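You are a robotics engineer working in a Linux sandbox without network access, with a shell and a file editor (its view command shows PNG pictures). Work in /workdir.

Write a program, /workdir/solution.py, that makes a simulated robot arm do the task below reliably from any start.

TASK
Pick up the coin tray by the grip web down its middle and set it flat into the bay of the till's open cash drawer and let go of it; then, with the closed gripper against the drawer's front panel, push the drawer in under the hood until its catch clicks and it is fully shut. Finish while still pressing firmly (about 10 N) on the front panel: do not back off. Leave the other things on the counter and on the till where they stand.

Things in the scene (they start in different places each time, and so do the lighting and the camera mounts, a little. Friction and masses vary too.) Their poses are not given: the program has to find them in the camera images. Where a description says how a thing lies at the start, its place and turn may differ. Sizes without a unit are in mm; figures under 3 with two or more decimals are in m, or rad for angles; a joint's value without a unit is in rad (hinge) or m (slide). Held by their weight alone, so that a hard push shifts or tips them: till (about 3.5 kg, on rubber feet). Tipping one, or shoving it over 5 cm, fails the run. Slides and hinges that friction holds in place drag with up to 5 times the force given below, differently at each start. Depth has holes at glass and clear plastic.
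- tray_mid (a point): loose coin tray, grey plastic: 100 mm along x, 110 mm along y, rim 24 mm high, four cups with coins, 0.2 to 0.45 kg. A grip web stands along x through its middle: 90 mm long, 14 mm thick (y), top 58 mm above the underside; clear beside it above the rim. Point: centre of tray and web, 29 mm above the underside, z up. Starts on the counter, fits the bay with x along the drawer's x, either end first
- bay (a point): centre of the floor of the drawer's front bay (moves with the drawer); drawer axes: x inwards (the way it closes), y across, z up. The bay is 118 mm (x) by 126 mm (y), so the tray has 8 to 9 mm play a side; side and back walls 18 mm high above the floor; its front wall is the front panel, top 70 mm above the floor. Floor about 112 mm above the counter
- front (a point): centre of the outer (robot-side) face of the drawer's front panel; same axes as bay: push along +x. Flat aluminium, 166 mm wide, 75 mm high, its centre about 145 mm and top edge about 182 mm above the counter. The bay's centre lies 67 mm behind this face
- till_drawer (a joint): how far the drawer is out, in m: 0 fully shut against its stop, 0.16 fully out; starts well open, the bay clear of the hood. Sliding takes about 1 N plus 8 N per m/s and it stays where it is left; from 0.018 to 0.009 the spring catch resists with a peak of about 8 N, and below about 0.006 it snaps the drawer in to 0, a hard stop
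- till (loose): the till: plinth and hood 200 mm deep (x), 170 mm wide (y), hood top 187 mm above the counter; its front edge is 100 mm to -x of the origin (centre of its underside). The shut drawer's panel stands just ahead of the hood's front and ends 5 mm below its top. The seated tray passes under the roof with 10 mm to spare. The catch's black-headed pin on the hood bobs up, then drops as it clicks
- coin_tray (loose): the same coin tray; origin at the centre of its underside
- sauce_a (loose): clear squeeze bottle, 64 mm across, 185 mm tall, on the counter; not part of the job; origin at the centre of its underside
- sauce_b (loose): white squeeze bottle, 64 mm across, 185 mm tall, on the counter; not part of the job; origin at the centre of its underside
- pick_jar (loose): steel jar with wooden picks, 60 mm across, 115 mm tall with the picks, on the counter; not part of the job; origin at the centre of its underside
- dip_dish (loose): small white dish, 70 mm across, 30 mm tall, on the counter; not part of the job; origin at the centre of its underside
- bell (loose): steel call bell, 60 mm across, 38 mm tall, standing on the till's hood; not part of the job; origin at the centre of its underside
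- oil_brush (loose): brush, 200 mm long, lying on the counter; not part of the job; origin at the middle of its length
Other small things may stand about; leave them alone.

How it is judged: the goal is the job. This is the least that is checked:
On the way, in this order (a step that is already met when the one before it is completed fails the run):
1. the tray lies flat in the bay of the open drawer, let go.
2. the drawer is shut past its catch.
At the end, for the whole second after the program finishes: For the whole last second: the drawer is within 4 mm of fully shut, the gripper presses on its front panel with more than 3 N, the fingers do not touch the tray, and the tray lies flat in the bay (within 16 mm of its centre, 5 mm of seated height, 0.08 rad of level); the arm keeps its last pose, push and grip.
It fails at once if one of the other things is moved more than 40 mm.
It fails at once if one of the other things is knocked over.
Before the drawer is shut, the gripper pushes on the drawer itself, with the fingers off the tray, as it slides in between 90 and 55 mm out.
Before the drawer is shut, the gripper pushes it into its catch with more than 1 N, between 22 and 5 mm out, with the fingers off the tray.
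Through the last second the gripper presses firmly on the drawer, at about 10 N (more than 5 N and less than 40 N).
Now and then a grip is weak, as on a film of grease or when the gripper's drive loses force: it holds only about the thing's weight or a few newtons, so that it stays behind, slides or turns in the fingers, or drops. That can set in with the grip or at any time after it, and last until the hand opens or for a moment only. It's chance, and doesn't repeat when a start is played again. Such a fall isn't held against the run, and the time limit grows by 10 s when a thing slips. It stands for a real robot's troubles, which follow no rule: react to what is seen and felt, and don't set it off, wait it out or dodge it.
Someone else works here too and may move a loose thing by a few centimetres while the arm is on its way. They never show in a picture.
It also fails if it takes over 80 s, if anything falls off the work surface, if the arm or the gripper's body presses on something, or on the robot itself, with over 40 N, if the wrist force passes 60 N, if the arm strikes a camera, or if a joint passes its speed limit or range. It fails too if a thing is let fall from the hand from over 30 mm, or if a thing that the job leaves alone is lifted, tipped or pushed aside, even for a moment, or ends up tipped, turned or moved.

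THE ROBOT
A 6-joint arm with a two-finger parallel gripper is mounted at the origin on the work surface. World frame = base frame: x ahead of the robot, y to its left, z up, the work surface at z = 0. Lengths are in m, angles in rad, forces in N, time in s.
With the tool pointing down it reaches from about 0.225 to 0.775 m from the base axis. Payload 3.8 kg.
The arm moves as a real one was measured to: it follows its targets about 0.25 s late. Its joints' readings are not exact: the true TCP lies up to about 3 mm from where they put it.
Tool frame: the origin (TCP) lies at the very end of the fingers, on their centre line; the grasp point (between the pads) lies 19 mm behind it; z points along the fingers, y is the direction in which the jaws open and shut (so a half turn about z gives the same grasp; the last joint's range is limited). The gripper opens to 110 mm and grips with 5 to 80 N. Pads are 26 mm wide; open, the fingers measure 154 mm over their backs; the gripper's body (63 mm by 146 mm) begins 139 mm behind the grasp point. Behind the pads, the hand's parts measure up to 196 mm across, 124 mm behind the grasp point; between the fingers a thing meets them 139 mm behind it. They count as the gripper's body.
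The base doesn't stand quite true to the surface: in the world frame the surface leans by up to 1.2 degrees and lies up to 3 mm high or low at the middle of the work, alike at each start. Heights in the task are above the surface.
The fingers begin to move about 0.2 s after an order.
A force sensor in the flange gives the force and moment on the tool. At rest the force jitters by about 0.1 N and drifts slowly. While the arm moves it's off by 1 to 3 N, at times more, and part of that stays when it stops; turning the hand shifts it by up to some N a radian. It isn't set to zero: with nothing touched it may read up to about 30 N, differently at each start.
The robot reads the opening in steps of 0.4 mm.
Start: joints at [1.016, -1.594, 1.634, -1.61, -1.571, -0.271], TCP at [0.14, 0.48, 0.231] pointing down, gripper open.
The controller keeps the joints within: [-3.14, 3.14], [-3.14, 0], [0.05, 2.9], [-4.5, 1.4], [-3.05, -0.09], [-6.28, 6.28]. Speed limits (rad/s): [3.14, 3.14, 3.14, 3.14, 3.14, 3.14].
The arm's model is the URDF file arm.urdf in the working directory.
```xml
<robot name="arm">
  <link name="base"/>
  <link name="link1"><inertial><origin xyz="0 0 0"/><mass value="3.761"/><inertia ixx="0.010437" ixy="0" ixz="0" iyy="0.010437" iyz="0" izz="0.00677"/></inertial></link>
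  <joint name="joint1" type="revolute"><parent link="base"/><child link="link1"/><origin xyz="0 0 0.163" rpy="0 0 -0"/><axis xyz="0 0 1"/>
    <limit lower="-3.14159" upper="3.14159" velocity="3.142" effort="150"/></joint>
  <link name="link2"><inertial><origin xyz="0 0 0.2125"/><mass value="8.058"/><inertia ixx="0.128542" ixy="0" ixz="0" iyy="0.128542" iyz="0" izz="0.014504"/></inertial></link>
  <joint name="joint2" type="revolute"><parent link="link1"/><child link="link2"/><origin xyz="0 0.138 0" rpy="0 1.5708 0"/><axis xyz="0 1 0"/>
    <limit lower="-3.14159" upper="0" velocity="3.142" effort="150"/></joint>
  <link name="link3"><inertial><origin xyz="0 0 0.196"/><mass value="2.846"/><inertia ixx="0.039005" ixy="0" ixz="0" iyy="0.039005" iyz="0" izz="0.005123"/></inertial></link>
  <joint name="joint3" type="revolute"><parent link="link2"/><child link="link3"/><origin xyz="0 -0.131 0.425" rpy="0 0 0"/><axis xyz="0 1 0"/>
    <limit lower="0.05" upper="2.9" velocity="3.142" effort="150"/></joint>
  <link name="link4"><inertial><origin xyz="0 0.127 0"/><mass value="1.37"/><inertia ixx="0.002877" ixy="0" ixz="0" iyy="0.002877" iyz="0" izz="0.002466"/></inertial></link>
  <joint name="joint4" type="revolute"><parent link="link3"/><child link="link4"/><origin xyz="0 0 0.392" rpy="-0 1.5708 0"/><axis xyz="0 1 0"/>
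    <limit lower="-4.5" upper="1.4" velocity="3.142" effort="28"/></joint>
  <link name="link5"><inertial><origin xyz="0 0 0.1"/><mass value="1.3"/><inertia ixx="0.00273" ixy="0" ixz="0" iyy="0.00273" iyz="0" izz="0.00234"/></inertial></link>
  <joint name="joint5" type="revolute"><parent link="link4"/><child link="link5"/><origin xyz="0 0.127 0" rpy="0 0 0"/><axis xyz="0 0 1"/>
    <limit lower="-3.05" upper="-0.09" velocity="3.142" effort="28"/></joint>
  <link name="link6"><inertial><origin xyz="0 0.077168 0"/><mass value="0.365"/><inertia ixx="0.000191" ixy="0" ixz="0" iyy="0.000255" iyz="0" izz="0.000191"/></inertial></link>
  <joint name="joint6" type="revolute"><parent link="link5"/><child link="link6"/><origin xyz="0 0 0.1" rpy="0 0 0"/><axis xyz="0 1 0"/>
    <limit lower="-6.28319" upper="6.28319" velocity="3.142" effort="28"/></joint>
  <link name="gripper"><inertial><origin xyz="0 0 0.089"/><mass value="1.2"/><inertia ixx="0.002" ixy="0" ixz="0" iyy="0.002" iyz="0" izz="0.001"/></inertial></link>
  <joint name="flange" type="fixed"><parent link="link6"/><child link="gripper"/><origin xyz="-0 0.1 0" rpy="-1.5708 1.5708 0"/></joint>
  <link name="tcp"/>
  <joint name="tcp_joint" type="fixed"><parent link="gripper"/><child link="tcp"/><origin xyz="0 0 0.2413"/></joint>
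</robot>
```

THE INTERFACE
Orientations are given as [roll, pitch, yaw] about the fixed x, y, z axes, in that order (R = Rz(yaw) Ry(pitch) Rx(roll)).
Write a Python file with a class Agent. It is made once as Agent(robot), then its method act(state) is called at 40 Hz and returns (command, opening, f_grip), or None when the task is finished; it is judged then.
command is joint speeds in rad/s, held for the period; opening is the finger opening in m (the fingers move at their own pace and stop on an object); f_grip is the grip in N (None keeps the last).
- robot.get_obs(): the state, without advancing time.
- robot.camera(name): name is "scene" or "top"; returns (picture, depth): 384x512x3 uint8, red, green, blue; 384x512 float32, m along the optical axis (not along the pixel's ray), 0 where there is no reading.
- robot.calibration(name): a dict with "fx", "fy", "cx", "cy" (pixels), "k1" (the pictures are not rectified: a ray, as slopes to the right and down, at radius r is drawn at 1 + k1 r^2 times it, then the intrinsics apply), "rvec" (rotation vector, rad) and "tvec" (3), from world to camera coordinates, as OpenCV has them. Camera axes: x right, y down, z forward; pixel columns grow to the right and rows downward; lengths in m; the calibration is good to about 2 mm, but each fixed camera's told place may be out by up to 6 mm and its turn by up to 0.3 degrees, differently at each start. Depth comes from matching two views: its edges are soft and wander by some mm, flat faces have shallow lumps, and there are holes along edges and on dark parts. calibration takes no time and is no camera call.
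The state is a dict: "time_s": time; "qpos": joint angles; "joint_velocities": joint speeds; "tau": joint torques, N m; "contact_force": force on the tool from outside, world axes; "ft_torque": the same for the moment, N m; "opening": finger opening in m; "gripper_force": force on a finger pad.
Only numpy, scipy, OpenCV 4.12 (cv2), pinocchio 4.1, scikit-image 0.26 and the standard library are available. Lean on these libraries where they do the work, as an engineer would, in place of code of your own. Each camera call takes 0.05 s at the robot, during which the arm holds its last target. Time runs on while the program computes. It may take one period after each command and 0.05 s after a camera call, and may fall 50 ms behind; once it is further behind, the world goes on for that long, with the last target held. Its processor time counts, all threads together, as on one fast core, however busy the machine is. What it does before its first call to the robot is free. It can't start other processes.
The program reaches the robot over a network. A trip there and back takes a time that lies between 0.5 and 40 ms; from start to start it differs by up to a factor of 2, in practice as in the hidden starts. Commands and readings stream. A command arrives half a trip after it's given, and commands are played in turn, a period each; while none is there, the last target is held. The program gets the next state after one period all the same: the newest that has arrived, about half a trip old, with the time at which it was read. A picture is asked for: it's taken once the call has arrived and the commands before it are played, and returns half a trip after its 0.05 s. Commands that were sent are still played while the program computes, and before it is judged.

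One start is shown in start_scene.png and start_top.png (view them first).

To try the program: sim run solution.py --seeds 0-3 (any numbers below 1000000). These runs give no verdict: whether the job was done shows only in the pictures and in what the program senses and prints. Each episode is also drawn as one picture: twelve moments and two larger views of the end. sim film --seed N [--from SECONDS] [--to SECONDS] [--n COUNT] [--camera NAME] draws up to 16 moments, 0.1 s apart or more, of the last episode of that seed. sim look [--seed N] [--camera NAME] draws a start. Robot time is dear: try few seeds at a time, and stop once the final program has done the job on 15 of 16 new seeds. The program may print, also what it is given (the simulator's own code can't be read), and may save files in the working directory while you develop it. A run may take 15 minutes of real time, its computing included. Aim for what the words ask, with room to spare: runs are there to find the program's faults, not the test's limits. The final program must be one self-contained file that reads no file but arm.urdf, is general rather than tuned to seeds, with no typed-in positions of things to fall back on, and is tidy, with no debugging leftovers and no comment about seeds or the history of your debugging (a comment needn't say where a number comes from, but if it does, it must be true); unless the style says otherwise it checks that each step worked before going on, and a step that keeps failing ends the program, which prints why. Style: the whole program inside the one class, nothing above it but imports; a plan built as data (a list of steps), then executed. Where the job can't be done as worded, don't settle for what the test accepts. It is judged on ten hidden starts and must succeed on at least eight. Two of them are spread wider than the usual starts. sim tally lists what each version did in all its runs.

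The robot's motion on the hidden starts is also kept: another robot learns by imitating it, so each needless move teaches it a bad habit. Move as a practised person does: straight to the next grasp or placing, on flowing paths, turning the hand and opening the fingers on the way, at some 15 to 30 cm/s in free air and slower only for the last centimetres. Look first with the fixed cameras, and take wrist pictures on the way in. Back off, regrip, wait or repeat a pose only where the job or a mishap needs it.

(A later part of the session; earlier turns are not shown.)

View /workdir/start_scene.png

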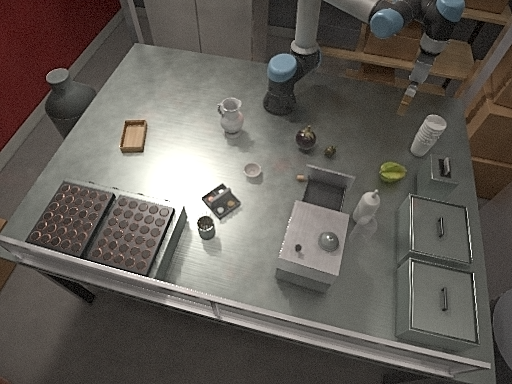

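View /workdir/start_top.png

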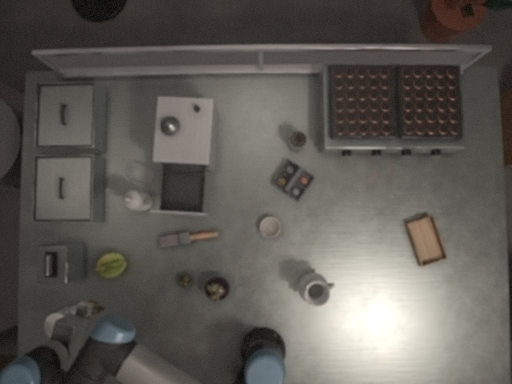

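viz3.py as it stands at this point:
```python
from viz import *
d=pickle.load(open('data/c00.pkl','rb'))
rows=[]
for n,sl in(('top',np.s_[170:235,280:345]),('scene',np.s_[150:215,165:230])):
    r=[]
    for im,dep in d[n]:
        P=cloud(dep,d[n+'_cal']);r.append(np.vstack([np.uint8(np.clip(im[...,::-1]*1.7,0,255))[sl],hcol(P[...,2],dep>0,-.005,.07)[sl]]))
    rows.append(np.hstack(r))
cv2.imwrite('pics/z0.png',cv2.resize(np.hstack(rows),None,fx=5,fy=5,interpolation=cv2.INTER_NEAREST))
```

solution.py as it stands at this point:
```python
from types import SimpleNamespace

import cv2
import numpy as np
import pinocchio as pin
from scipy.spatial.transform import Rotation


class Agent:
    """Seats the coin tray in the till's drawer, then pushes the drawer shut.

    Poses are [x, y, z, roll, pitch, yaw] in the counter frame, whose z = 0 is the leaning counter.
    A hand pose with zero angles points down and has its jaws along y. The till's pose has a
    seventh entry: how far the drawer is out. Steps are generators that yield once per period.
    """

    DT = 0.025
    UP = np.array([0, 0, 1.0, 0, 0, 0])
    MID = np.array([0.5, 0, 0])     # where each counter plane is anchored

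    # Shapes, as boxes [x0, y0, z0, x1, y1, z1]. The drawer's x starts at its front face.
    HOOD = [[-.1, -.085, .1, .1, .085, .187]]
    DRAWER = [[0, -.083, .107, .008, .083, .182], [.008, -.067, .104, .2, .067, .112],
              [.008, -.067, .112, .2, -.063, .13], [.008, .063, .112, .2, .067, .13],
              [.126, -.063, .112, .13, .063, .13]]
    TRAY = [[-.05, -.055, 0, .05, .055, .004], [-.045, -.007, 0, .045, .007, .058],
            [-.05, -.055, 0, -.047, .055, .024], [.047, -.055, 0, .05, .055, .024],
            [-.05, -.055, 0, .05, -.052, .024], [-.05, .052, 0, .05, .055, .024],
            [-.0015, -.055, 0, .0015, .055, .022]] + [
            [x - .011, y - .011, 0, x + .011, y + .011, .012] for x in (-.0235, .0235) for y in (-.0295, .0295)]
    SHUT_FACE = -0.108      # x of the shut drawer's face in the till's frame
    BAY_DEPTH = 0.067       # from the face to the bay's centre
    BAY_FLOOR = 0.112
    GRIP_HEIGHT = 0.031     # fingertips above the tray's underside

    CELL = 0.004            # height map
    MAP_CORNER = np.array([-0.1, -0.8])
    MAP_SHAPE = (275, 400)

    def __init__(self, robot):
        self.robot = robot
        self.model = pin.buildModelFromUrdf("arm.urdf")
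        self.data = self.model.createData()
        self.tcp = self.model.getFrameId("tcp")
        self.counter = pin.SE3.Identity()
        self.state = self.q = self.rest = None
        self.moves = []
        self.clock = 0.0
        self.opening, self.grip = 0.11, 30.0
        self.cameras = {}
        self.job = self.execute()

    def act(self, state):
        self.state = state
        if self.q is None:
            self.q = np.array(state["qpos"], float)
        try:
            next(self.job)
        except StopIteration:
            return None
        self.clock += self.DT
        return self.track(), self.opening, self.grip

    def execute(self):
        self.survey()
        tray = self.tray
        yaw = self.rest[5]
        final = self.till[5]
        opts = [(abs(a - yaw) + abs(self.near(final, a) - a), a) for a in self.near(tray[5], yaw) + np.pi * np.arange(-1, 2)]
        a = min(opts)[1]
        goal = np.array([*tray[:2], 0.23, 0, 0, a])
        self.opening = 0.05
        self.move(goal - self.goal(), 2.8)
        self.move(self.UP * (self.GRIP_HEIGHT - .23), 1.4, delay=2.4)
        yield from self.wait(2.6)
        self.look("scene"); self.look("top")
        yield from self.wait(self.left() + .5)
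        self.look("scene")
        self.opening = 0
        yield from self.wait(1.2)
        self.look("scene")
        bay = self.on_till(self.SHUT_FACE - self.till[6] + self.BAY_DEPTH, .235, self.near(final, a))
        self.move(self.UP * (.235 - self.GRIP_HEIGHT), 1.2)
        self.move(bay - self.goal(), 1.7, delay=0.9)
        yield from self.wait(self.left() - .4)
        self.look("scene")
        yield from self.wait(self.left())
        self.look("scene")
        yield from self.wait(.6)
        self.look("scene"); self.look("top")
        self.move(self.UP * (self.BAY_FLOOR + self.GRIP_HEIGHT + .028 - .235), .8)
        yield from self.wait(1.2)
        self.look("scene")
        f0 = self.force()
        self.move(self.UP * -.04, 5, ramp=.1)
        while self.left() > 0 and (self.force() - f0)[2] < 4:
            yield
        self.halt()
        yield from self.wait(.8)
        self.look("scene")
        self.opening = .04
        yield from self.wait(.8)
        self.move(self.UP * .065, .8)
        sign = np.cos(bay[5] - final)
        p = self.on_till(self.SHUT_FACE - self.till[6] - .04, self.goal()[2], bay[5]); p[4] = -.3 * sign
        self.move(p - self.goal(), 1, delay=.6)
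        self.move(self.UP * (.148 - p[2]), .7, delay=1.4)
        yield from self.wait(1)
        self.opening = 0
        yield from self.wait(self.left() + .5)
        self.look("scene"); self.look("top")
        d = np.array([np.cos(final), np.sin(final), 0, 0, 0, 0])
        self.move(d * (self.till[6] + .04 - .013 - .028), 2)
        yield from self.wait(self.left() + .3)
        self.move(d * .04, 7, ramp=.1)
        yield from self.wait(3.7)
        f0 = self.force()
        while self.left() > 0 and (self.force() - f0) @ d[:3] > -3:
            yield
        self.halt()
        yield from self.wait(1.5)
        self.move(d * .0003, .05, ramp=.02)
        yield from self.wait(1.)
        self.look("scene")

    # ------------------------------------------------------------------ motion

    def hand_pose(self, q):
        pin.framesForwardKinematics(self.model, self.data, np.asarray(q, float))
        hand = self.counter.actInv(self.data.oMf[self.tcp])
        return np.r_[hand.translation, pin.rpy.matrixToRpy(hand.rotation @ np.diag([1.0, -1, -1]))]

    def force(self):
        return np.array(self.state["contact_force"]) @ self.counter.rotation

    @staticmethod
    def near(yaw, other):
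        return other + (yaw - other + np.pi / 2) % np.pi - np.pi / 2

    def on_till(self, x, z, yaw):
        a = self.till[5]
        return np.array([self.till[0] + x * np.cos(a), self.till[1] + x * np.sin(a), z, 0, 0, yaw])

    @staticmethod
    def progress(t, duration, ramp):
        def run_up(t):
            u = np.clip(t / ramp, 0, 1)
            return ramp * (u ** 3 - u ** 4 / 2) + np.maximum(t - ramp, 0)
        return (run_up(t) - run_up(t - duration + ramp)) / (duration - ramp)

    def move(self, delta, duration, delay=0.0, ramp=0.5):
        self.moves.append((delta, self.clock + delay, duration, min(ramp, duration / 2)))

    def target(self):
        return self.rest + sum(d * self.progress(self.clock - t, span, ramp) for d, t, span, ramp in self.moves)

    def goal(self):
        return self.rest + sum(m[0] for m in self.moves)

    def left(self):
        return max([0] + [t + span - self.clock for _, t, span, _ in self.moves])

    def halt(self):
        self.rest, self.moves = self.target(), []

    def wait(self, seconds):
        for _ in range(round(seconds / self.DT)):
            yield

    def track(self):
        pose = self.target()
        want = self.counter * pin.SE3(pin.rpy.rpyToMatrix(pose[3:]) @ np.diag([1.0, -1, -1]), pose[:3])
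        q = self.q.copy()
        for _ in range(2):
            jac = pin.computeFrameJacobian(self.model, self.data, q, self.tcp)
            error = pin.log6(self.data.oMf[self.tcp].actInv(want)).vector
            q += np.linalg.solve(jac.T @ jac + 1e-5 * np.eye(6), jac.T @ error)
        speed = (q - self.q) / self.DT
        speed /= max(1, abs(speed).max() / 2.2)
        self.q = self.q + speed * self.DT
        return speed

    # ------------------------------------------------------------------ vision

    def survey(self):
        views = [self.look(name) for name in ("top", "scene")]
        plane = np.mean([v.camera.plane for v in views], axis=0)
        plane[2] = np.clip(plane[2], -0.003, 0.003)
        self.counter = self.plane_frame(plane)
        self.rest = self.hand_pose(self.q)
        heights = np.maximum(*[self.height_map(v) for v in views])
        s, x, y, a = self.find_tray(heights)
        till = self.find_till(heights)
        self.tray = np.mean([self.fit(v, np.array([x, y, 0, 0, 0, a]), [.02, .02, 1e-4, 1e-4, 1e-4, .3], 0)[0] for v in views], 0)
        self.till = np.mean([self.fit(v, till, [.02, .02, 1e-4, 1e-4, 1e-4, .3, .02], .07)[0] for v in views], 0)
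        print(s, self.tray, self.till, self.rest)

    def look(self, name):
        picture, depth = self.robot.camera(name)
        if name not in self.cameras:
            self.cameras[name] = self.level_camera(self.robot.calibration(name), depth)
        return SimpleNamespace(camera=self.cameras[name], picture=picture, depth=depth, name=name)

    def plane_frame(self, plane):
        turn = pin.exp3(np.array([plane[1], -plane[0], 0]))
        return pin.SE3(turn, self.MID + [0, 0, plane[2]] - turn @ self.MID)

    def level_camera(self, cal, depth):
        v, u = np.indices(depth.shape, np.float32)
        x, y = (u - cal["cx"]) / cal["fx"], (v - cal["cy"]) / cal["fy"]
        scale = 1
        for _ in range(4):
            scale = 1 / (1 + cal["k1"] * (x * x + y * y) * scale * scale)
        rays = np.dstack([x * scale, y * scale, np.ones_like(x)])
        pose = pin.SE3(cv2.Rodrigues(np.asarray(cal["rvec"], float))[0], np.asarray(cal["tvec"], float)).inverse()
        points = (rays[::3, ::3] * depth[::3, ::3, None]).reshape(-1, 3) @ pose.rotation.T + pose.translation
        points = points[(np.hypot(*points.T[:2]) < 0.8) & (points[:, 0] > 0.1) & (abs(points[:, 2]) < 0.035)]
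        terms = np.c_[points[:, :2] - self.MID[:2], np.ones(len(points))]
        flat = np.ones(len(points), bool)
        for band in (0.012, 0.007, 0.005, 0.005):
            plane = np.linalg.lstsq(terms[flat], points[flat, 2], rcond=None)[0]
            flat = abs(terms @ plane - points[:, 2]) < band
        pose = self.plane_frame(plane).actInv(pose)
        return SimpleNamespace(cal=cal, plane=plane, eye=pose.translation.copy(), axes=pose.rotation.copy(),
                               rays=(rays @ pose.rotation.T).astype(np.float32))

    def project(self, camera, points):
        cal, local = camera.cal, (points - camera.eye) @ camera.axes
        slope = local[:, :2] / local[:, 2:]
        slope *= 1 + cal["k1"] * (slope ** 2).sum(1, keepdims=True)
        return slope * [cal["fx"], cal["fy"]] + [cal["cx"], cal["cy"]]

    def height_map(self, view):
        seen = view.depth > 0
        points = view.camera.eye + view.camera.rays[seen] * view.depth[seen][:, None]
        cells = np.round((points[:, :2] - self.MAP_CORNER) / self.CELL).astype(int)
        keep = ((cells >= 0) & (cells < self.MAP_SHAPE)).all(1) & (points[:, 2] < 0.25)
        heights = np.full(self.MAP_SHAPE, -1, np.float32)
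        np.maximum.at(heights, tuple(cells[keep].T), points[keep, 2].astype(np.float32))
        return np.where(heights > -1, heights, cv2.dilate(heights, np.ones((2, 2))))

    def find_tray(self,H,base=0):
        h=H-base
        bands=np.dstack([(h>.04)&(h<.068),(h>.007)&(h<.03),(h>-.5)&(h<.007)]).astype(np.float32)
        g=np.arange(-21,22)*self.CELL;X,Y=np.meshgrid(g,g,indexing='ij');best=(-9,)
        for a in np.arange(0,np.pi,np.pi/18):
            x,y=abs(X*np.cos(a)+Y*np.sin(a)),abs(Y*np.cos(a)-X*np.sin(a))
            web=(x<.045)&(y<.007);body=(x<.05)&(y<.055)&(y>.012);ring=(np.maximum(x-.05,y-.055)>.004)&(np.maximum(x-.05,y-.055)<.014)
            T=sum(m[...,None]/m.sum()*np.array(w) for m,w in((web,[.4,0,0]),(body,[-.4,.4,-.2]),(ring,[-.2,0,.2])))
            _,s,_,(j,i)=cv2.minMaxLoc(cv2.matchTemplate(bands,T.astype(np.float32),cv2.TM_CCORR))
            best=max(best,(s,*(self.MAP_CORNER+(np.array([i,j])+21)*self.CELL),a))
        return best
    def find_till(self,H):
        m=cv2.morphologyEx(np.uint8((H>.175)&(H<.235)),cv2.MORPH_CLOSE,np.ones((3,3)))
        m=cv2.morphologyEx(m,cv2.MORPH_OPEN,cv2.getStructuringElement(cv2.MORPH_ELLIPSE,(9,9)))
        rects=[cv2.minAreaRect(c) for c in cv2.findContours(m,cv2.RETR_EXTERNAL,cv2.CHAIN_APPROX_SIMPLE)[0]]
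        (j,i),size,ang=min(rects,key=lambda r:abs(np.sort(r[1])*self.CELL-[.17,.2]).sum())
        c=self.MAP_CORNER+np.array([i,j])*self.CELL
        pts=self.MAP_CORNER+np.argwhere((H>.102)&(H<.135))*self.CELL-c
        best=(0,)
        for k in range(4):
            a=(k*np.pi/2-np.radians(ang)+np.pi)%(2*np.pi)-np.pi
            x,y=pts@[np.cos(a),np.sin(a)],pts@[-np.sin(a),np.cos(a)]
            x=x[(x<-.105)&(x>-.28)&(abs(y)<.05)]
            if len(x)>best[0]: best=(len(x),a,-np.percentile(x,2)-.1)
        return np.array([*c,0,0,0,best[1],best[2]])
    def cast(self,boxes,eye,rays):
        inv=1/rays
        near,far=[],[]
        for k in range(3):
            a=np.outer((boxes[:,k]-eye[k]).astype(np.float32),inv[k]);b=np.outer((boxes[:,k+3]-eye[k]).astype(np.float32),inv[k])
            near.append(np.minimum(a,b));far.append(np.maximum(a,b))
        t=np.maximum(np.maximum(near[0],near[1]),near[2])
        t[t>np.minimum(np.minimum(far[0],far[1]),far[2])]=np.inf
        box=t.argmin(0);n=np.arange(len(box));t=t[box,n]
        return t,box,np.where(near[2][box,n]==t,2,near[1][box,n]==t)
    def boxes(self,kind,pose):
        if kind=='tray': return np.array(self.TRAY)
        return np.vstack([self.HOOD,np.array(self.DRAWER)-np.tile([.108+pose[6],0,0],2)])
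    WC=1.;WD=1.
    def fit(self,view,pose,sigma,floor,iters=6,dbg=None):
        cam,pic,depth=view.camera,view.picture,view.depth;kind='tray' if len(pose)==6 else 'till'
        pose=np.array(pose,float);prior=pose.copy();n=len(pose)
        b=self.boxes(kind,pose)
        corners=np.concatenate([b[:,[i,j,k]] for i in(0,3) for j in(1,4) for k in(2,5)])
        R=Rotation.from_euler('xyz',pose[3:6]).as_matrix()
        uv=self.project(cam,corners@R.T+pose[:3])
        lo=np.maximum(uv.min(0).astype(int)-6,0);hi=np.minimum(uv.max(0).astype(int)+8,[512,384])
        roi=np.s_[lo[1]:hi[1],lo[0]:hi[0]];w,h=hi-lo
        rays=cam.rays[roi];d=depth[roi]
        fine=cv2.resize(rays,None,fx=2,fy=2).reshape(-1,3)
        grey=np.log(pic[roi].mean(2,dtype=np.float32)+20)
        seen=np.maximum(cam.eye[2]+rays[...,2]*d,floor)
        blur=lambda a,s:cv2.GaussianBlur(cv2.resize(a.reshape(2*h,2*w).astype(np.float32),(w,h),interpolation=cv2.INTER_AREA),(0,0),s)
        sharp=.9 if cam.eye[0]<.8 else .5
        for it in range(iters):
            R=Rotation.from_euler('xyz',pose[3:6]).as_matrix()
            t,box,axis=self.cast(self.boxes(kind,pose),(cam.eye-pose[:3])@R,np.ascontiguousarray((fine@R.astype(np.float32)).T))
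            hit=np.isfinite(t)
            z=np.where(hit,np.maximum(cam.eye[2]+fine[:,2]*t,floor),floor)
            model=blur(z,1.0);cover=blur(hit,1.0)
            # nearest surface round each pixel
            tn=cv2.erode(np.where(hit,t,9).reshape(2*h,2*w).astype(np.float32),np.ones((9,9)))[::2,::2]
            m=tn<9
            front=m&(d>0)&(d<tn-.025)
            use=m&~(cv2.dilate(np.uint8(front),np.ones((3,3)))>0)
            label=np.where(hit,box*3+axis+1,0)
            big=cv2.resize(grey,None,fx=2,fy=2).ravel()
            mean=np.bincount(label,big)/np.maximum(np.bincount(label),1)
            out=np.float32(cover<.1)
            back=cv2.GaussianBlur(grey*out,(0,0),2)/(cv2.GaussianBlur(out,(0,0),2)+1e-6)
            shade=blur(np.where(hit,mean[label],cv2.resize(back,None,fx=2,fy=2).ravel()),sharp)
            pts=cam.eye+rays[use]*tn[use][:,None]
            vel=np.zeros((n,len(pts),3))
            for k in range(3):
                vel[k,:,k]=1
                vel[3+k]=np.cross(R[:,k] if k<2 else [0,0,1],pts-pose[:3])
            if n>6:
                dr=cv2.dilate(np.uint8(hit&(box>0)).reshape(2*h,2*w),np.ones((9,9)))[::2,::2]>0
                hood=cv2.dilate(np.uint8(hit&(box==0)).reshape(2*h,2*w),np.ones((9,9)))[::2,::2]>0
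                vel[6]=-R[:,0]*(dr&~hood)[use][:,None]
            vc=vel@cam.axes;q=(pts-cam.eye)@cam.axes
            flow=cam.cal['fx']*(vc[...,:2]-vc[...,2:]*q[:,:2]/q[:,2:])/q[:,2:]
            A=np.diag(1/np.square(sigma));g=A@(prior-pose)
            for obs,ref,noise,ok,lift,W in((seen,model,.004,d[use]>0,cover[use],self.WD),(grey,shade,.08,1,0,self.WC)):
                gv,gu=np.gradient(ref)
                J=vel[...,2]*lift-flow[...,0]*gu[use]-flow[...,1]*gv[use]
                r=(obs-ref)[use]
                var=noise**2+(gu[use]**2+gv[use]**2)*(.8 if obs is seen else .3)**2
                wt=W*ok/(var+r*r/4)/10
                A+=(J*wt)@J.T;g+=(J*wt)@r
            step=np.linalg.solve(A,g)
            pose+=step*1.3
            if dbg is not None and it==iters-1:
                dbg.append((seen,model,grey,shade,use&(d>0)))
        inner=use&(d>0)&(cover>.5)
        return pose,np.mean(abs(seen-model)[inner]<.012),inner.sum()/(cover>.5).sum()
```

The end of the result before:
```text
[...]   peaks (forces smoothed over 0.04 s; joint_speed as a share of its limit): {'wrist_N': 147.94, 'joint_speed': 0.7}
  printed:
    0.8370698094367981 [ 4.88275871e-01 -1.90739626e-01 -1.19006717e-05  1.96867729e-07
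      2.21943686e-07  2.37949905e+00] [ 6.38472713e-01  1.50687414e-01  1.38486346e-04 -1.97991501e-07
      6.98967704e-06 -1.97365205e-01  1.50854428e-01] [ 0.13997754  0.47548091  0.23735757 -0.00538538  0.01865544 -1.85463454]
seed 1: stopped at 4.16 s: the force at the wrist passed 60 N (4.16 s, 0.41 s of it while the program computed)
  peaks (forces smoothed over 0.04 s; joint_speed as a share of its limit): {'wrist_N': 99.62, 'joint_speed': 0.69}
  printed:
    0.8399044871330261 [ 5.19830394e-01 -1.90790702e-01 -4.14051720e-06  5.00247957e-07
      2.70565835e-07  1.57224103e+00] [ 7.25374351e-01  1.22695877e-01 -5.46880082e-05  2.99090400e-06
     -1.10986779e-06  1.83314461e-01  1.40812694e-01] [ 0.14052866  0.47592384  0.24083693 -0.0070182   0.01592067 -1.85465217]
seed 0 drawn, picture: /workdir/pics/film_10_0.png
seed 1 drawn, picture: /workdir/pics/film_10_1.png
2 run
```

```bash
cd /workdir; cat > t4.py <<'E'
from solution import *
a=Agent(None);a.q=np.array([1.016, -1.594, 1.634, -1.61, -1.571, -0.271]);a.rest=a.hand_pose(a.q)
a.move(np.array([.49,-.19,.031,0,0,-.76])-a.rest,3);m=0
for i in range(130):
    a.clock+=a.DT;m=max(m,abs(a.track()).max())
print(m,Agent(None).hand_pose(a.q),a.q)
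E
python3 t4.py
python3 - <<'E'
s=open('/workdir/solution.py').read()
s=s.replace("""            jac = pin.computeFrameJacobian(self.model, self.data, q, self.tcp)
""","""            jac = pin.computeFrameJacobian(self.model, self.data, q, self.tcp)
            pin.framesForwardKinematics(self.model, self.data, q)
""")
open('/workdir/solution.py','w').write(s)
E
python3 t4.py
```

```text
2.2 [ 6.00858154e-01  1.61075227e-01 -2.60600048e-05  3.50135377e-03
 -3.08928101e-03 -6.18027463e-01] [ 0.04432252 -1.14739382  1.71171432 -2.13971571 -1.56993225 -2.47924978]
1.346523980357972 [ 0.49  -0.19   0.031  0.     0.    -0.76 ] [-0.62772582 -1.39005385  1.95171229 -2.1324626  -1.57079269 -3.00932214]
```

```bash
cd /workdir; cat solution.py devtail.py > dev.py; sim run dev.py --seeds 0
```

```text
seed 0: ran (31.16 s, 0.47 s of it while the program computed)
  peaks (forces smoothed over 0.04 s; joint_speed as a share of its limit): {'wrist_N': 21.66, 'joint_speed': 0.45}
  printed:
    0.8370698094367981 [ 4.88275871e-01 -1.90739626e-01 -1.19006717e-05  1.96867729e-07
      2.21943686e-07  2.37949905e+00] [ 6.38472713e-01  1.50687414e-01  1.38486346e-04 -1.97991501e-07
      6.98967704e-06 -1.97365205e-01  1.50854428e-01] [ 0.13997754  0.47548091  0.23735757 -0.00538538  0.01865544 -1.85463454]
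    log logs/r000_9110.pkl
seed 0 drawn, picture: /workdir/pics/film_11_0.png
1 run
```

View /workdir/pics/film_11_0.png

```bash
cd /workdir; cat > plot.py <<'E'
import numpy as np,cv2,pickle,sys,glob
def load(p):
    d=pickle.load(open(p,'rb'));L=d['log']
    d['t']=np.array([l['st']['time_s'] for l in L])
    for k in('qpos','contact_force','ft_torque','opening','gripper_force','tau','joint_velocities'):d[k]=np.array([l['st'][k] for l in L])
    for k in('q','tgt','hand','cpu'):d[k]=np.array([l[k] for l in L])
    d['step']=[l['step'] for l in L]
    return d
def plot(t,rows,out,W=1900,H=230,marks=()):
    ims=[]
    for name,Y in rows:
        Y=np.array(Y).reshape(len(t),-1);im=np.full((H,W,3),255,np.uint8);lo,hi=Y.min(),Y.max()+1e-9
        X=lambda t_:np.int32(50+(t_-t[0])/(t[-1]-t[0])*(W-60));fy=lambda y:np.int32(H-15-(y-lo)/(hi-lo)*(H-30))
        for s in np.arange(np.ceil(t[0]),t[-1]):cv2.line(im,(X(s),0),(X(s),H),(225,)*3);cv2.putText(im,'%d'%s,(X(s),H-2),0,.4,(0,0,0))
        for y in np.linspace(lo,hi,5):cv2.line(im,(50,fy(y)),(W,fy(y)),(225,)*3);cv2.putText(im,'%.3g'%y,(0,fy(y)+4),0,.4,(0,0,0))
        for y,c in zip(Y.T,[(0,0,255),(0,160,0),(255,0,0),(0,0,0),(200,0,200),(0,160,200)]):cv2.polylines(im,[np.c_[X(t),fy(y)]],False,c,1,cv2.LINE_AA)
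        for tm,s in marks:cv2.putText(im,str(s),(X(tm),28),0,.45,(120,0,120));cv2.line(im,(X(tm),15),(X(tm),H),(200,150,200))
        cv2.putText(im,name,(60,12),0,.5,(0,0,0));ims.append(im)
    cv2.imwrite(out,np.vstack(ims))
if __name__=='__main__':
    d=load(sys.argv[1]);t=d['t'];m=(t>=float(sys.argv[2]))&(t<=float(sys.argv[3])) if len(sys.argv)>2 else t>=0
    sp=np.linalg.norm(np.gradient(d['hand'][:,:3],axis=0),axis=1)/np.maximum(np.gradient(t),.01)
    marks=[(t[i],d['step'][i]) for i in range(1,len(t)) if d['step'][i]!=d['step'][i-1] and m[i]]
    plot(t[m],[('xyz',d['hand'][m,:3]),('speed',sp[m]),('F',(d['contact_force']-d['contact_force'][0])[m]),('M',(d['ft_torque']-d['ft_torque'][0])[m]),('open, gripf',np.c_[d['opening']*1e3,d['gripper_force']][m]),('cpu',np.minimum(d['cpu'],.1)[m])],'pics/plot.png',marks=marks)
E
python3 plot.py logs/r000*; cat > t5.py <<'E'
from plot import *
np.set_printoptions(suppress=True,linewidth=200,precision=2)
d=load(glob.glob('logs/r000*')[0]);t=d['t']
for p in d['pics']:print(p['name'],p['before']['time_s'],p['after']['time_s'])
ims=[cv2.resize(p['pic'][60:280,150:380,::-1] if p['name']=='scene' else p['pic'][80:300,130:360,::-1],None,fx=2.1,fy=2.1,interpolation=cv2.INTER_CUBIC) for p in d['pics'][2:]]
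ims+=[ims[0]*0]*4
cv2.imwrite('pics/z0.png',np.uint8(np.clip(1.3*np.vstack([np.hstack(ims[i:i+4]) for i in range(0,16,4)]),0,255)))
E
python3 t5.py
```

View /workdir/pics/plot.png

View /workdir/pics/z0.png

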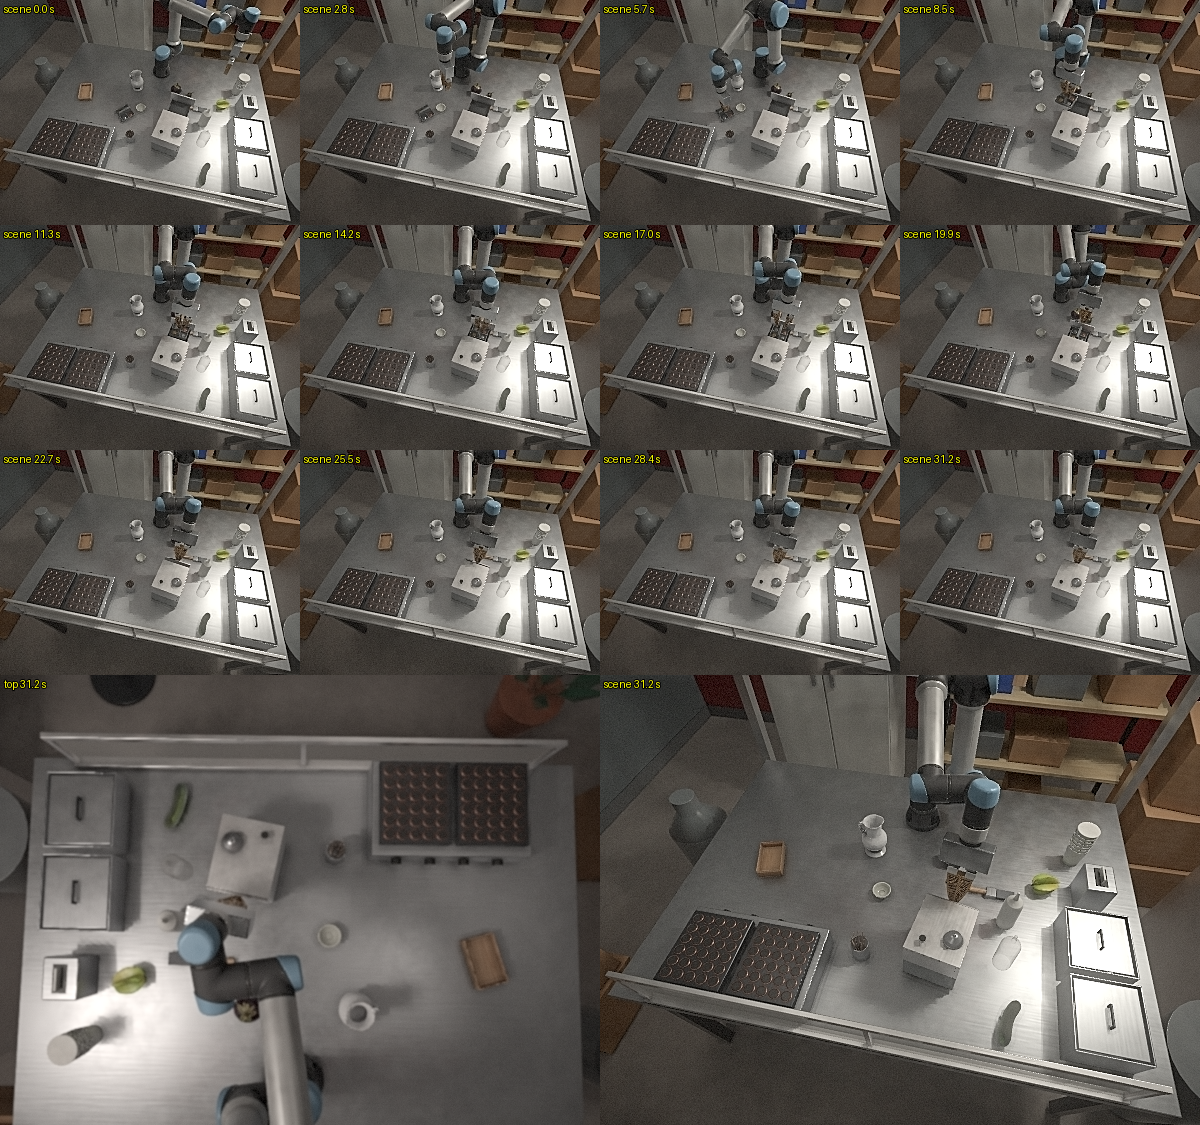

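```text
top 0.0 0.05
scene 0.0 0.1
scene 3.1 3.15
top 3.1 3.2
scene 4.9 4.9583
scene 6.1583 6.2083
scene 8.4083 8.4583
scene 8.8583 8.9083
scene 9.5083 9.5583
top 9.5083 9.6083
scene 10.8083 10.8583
scene 15.3583 15.4083
scene 18.8083 18.8583
top 18.8083 18.9083
scene 29.7333 29.7917
```

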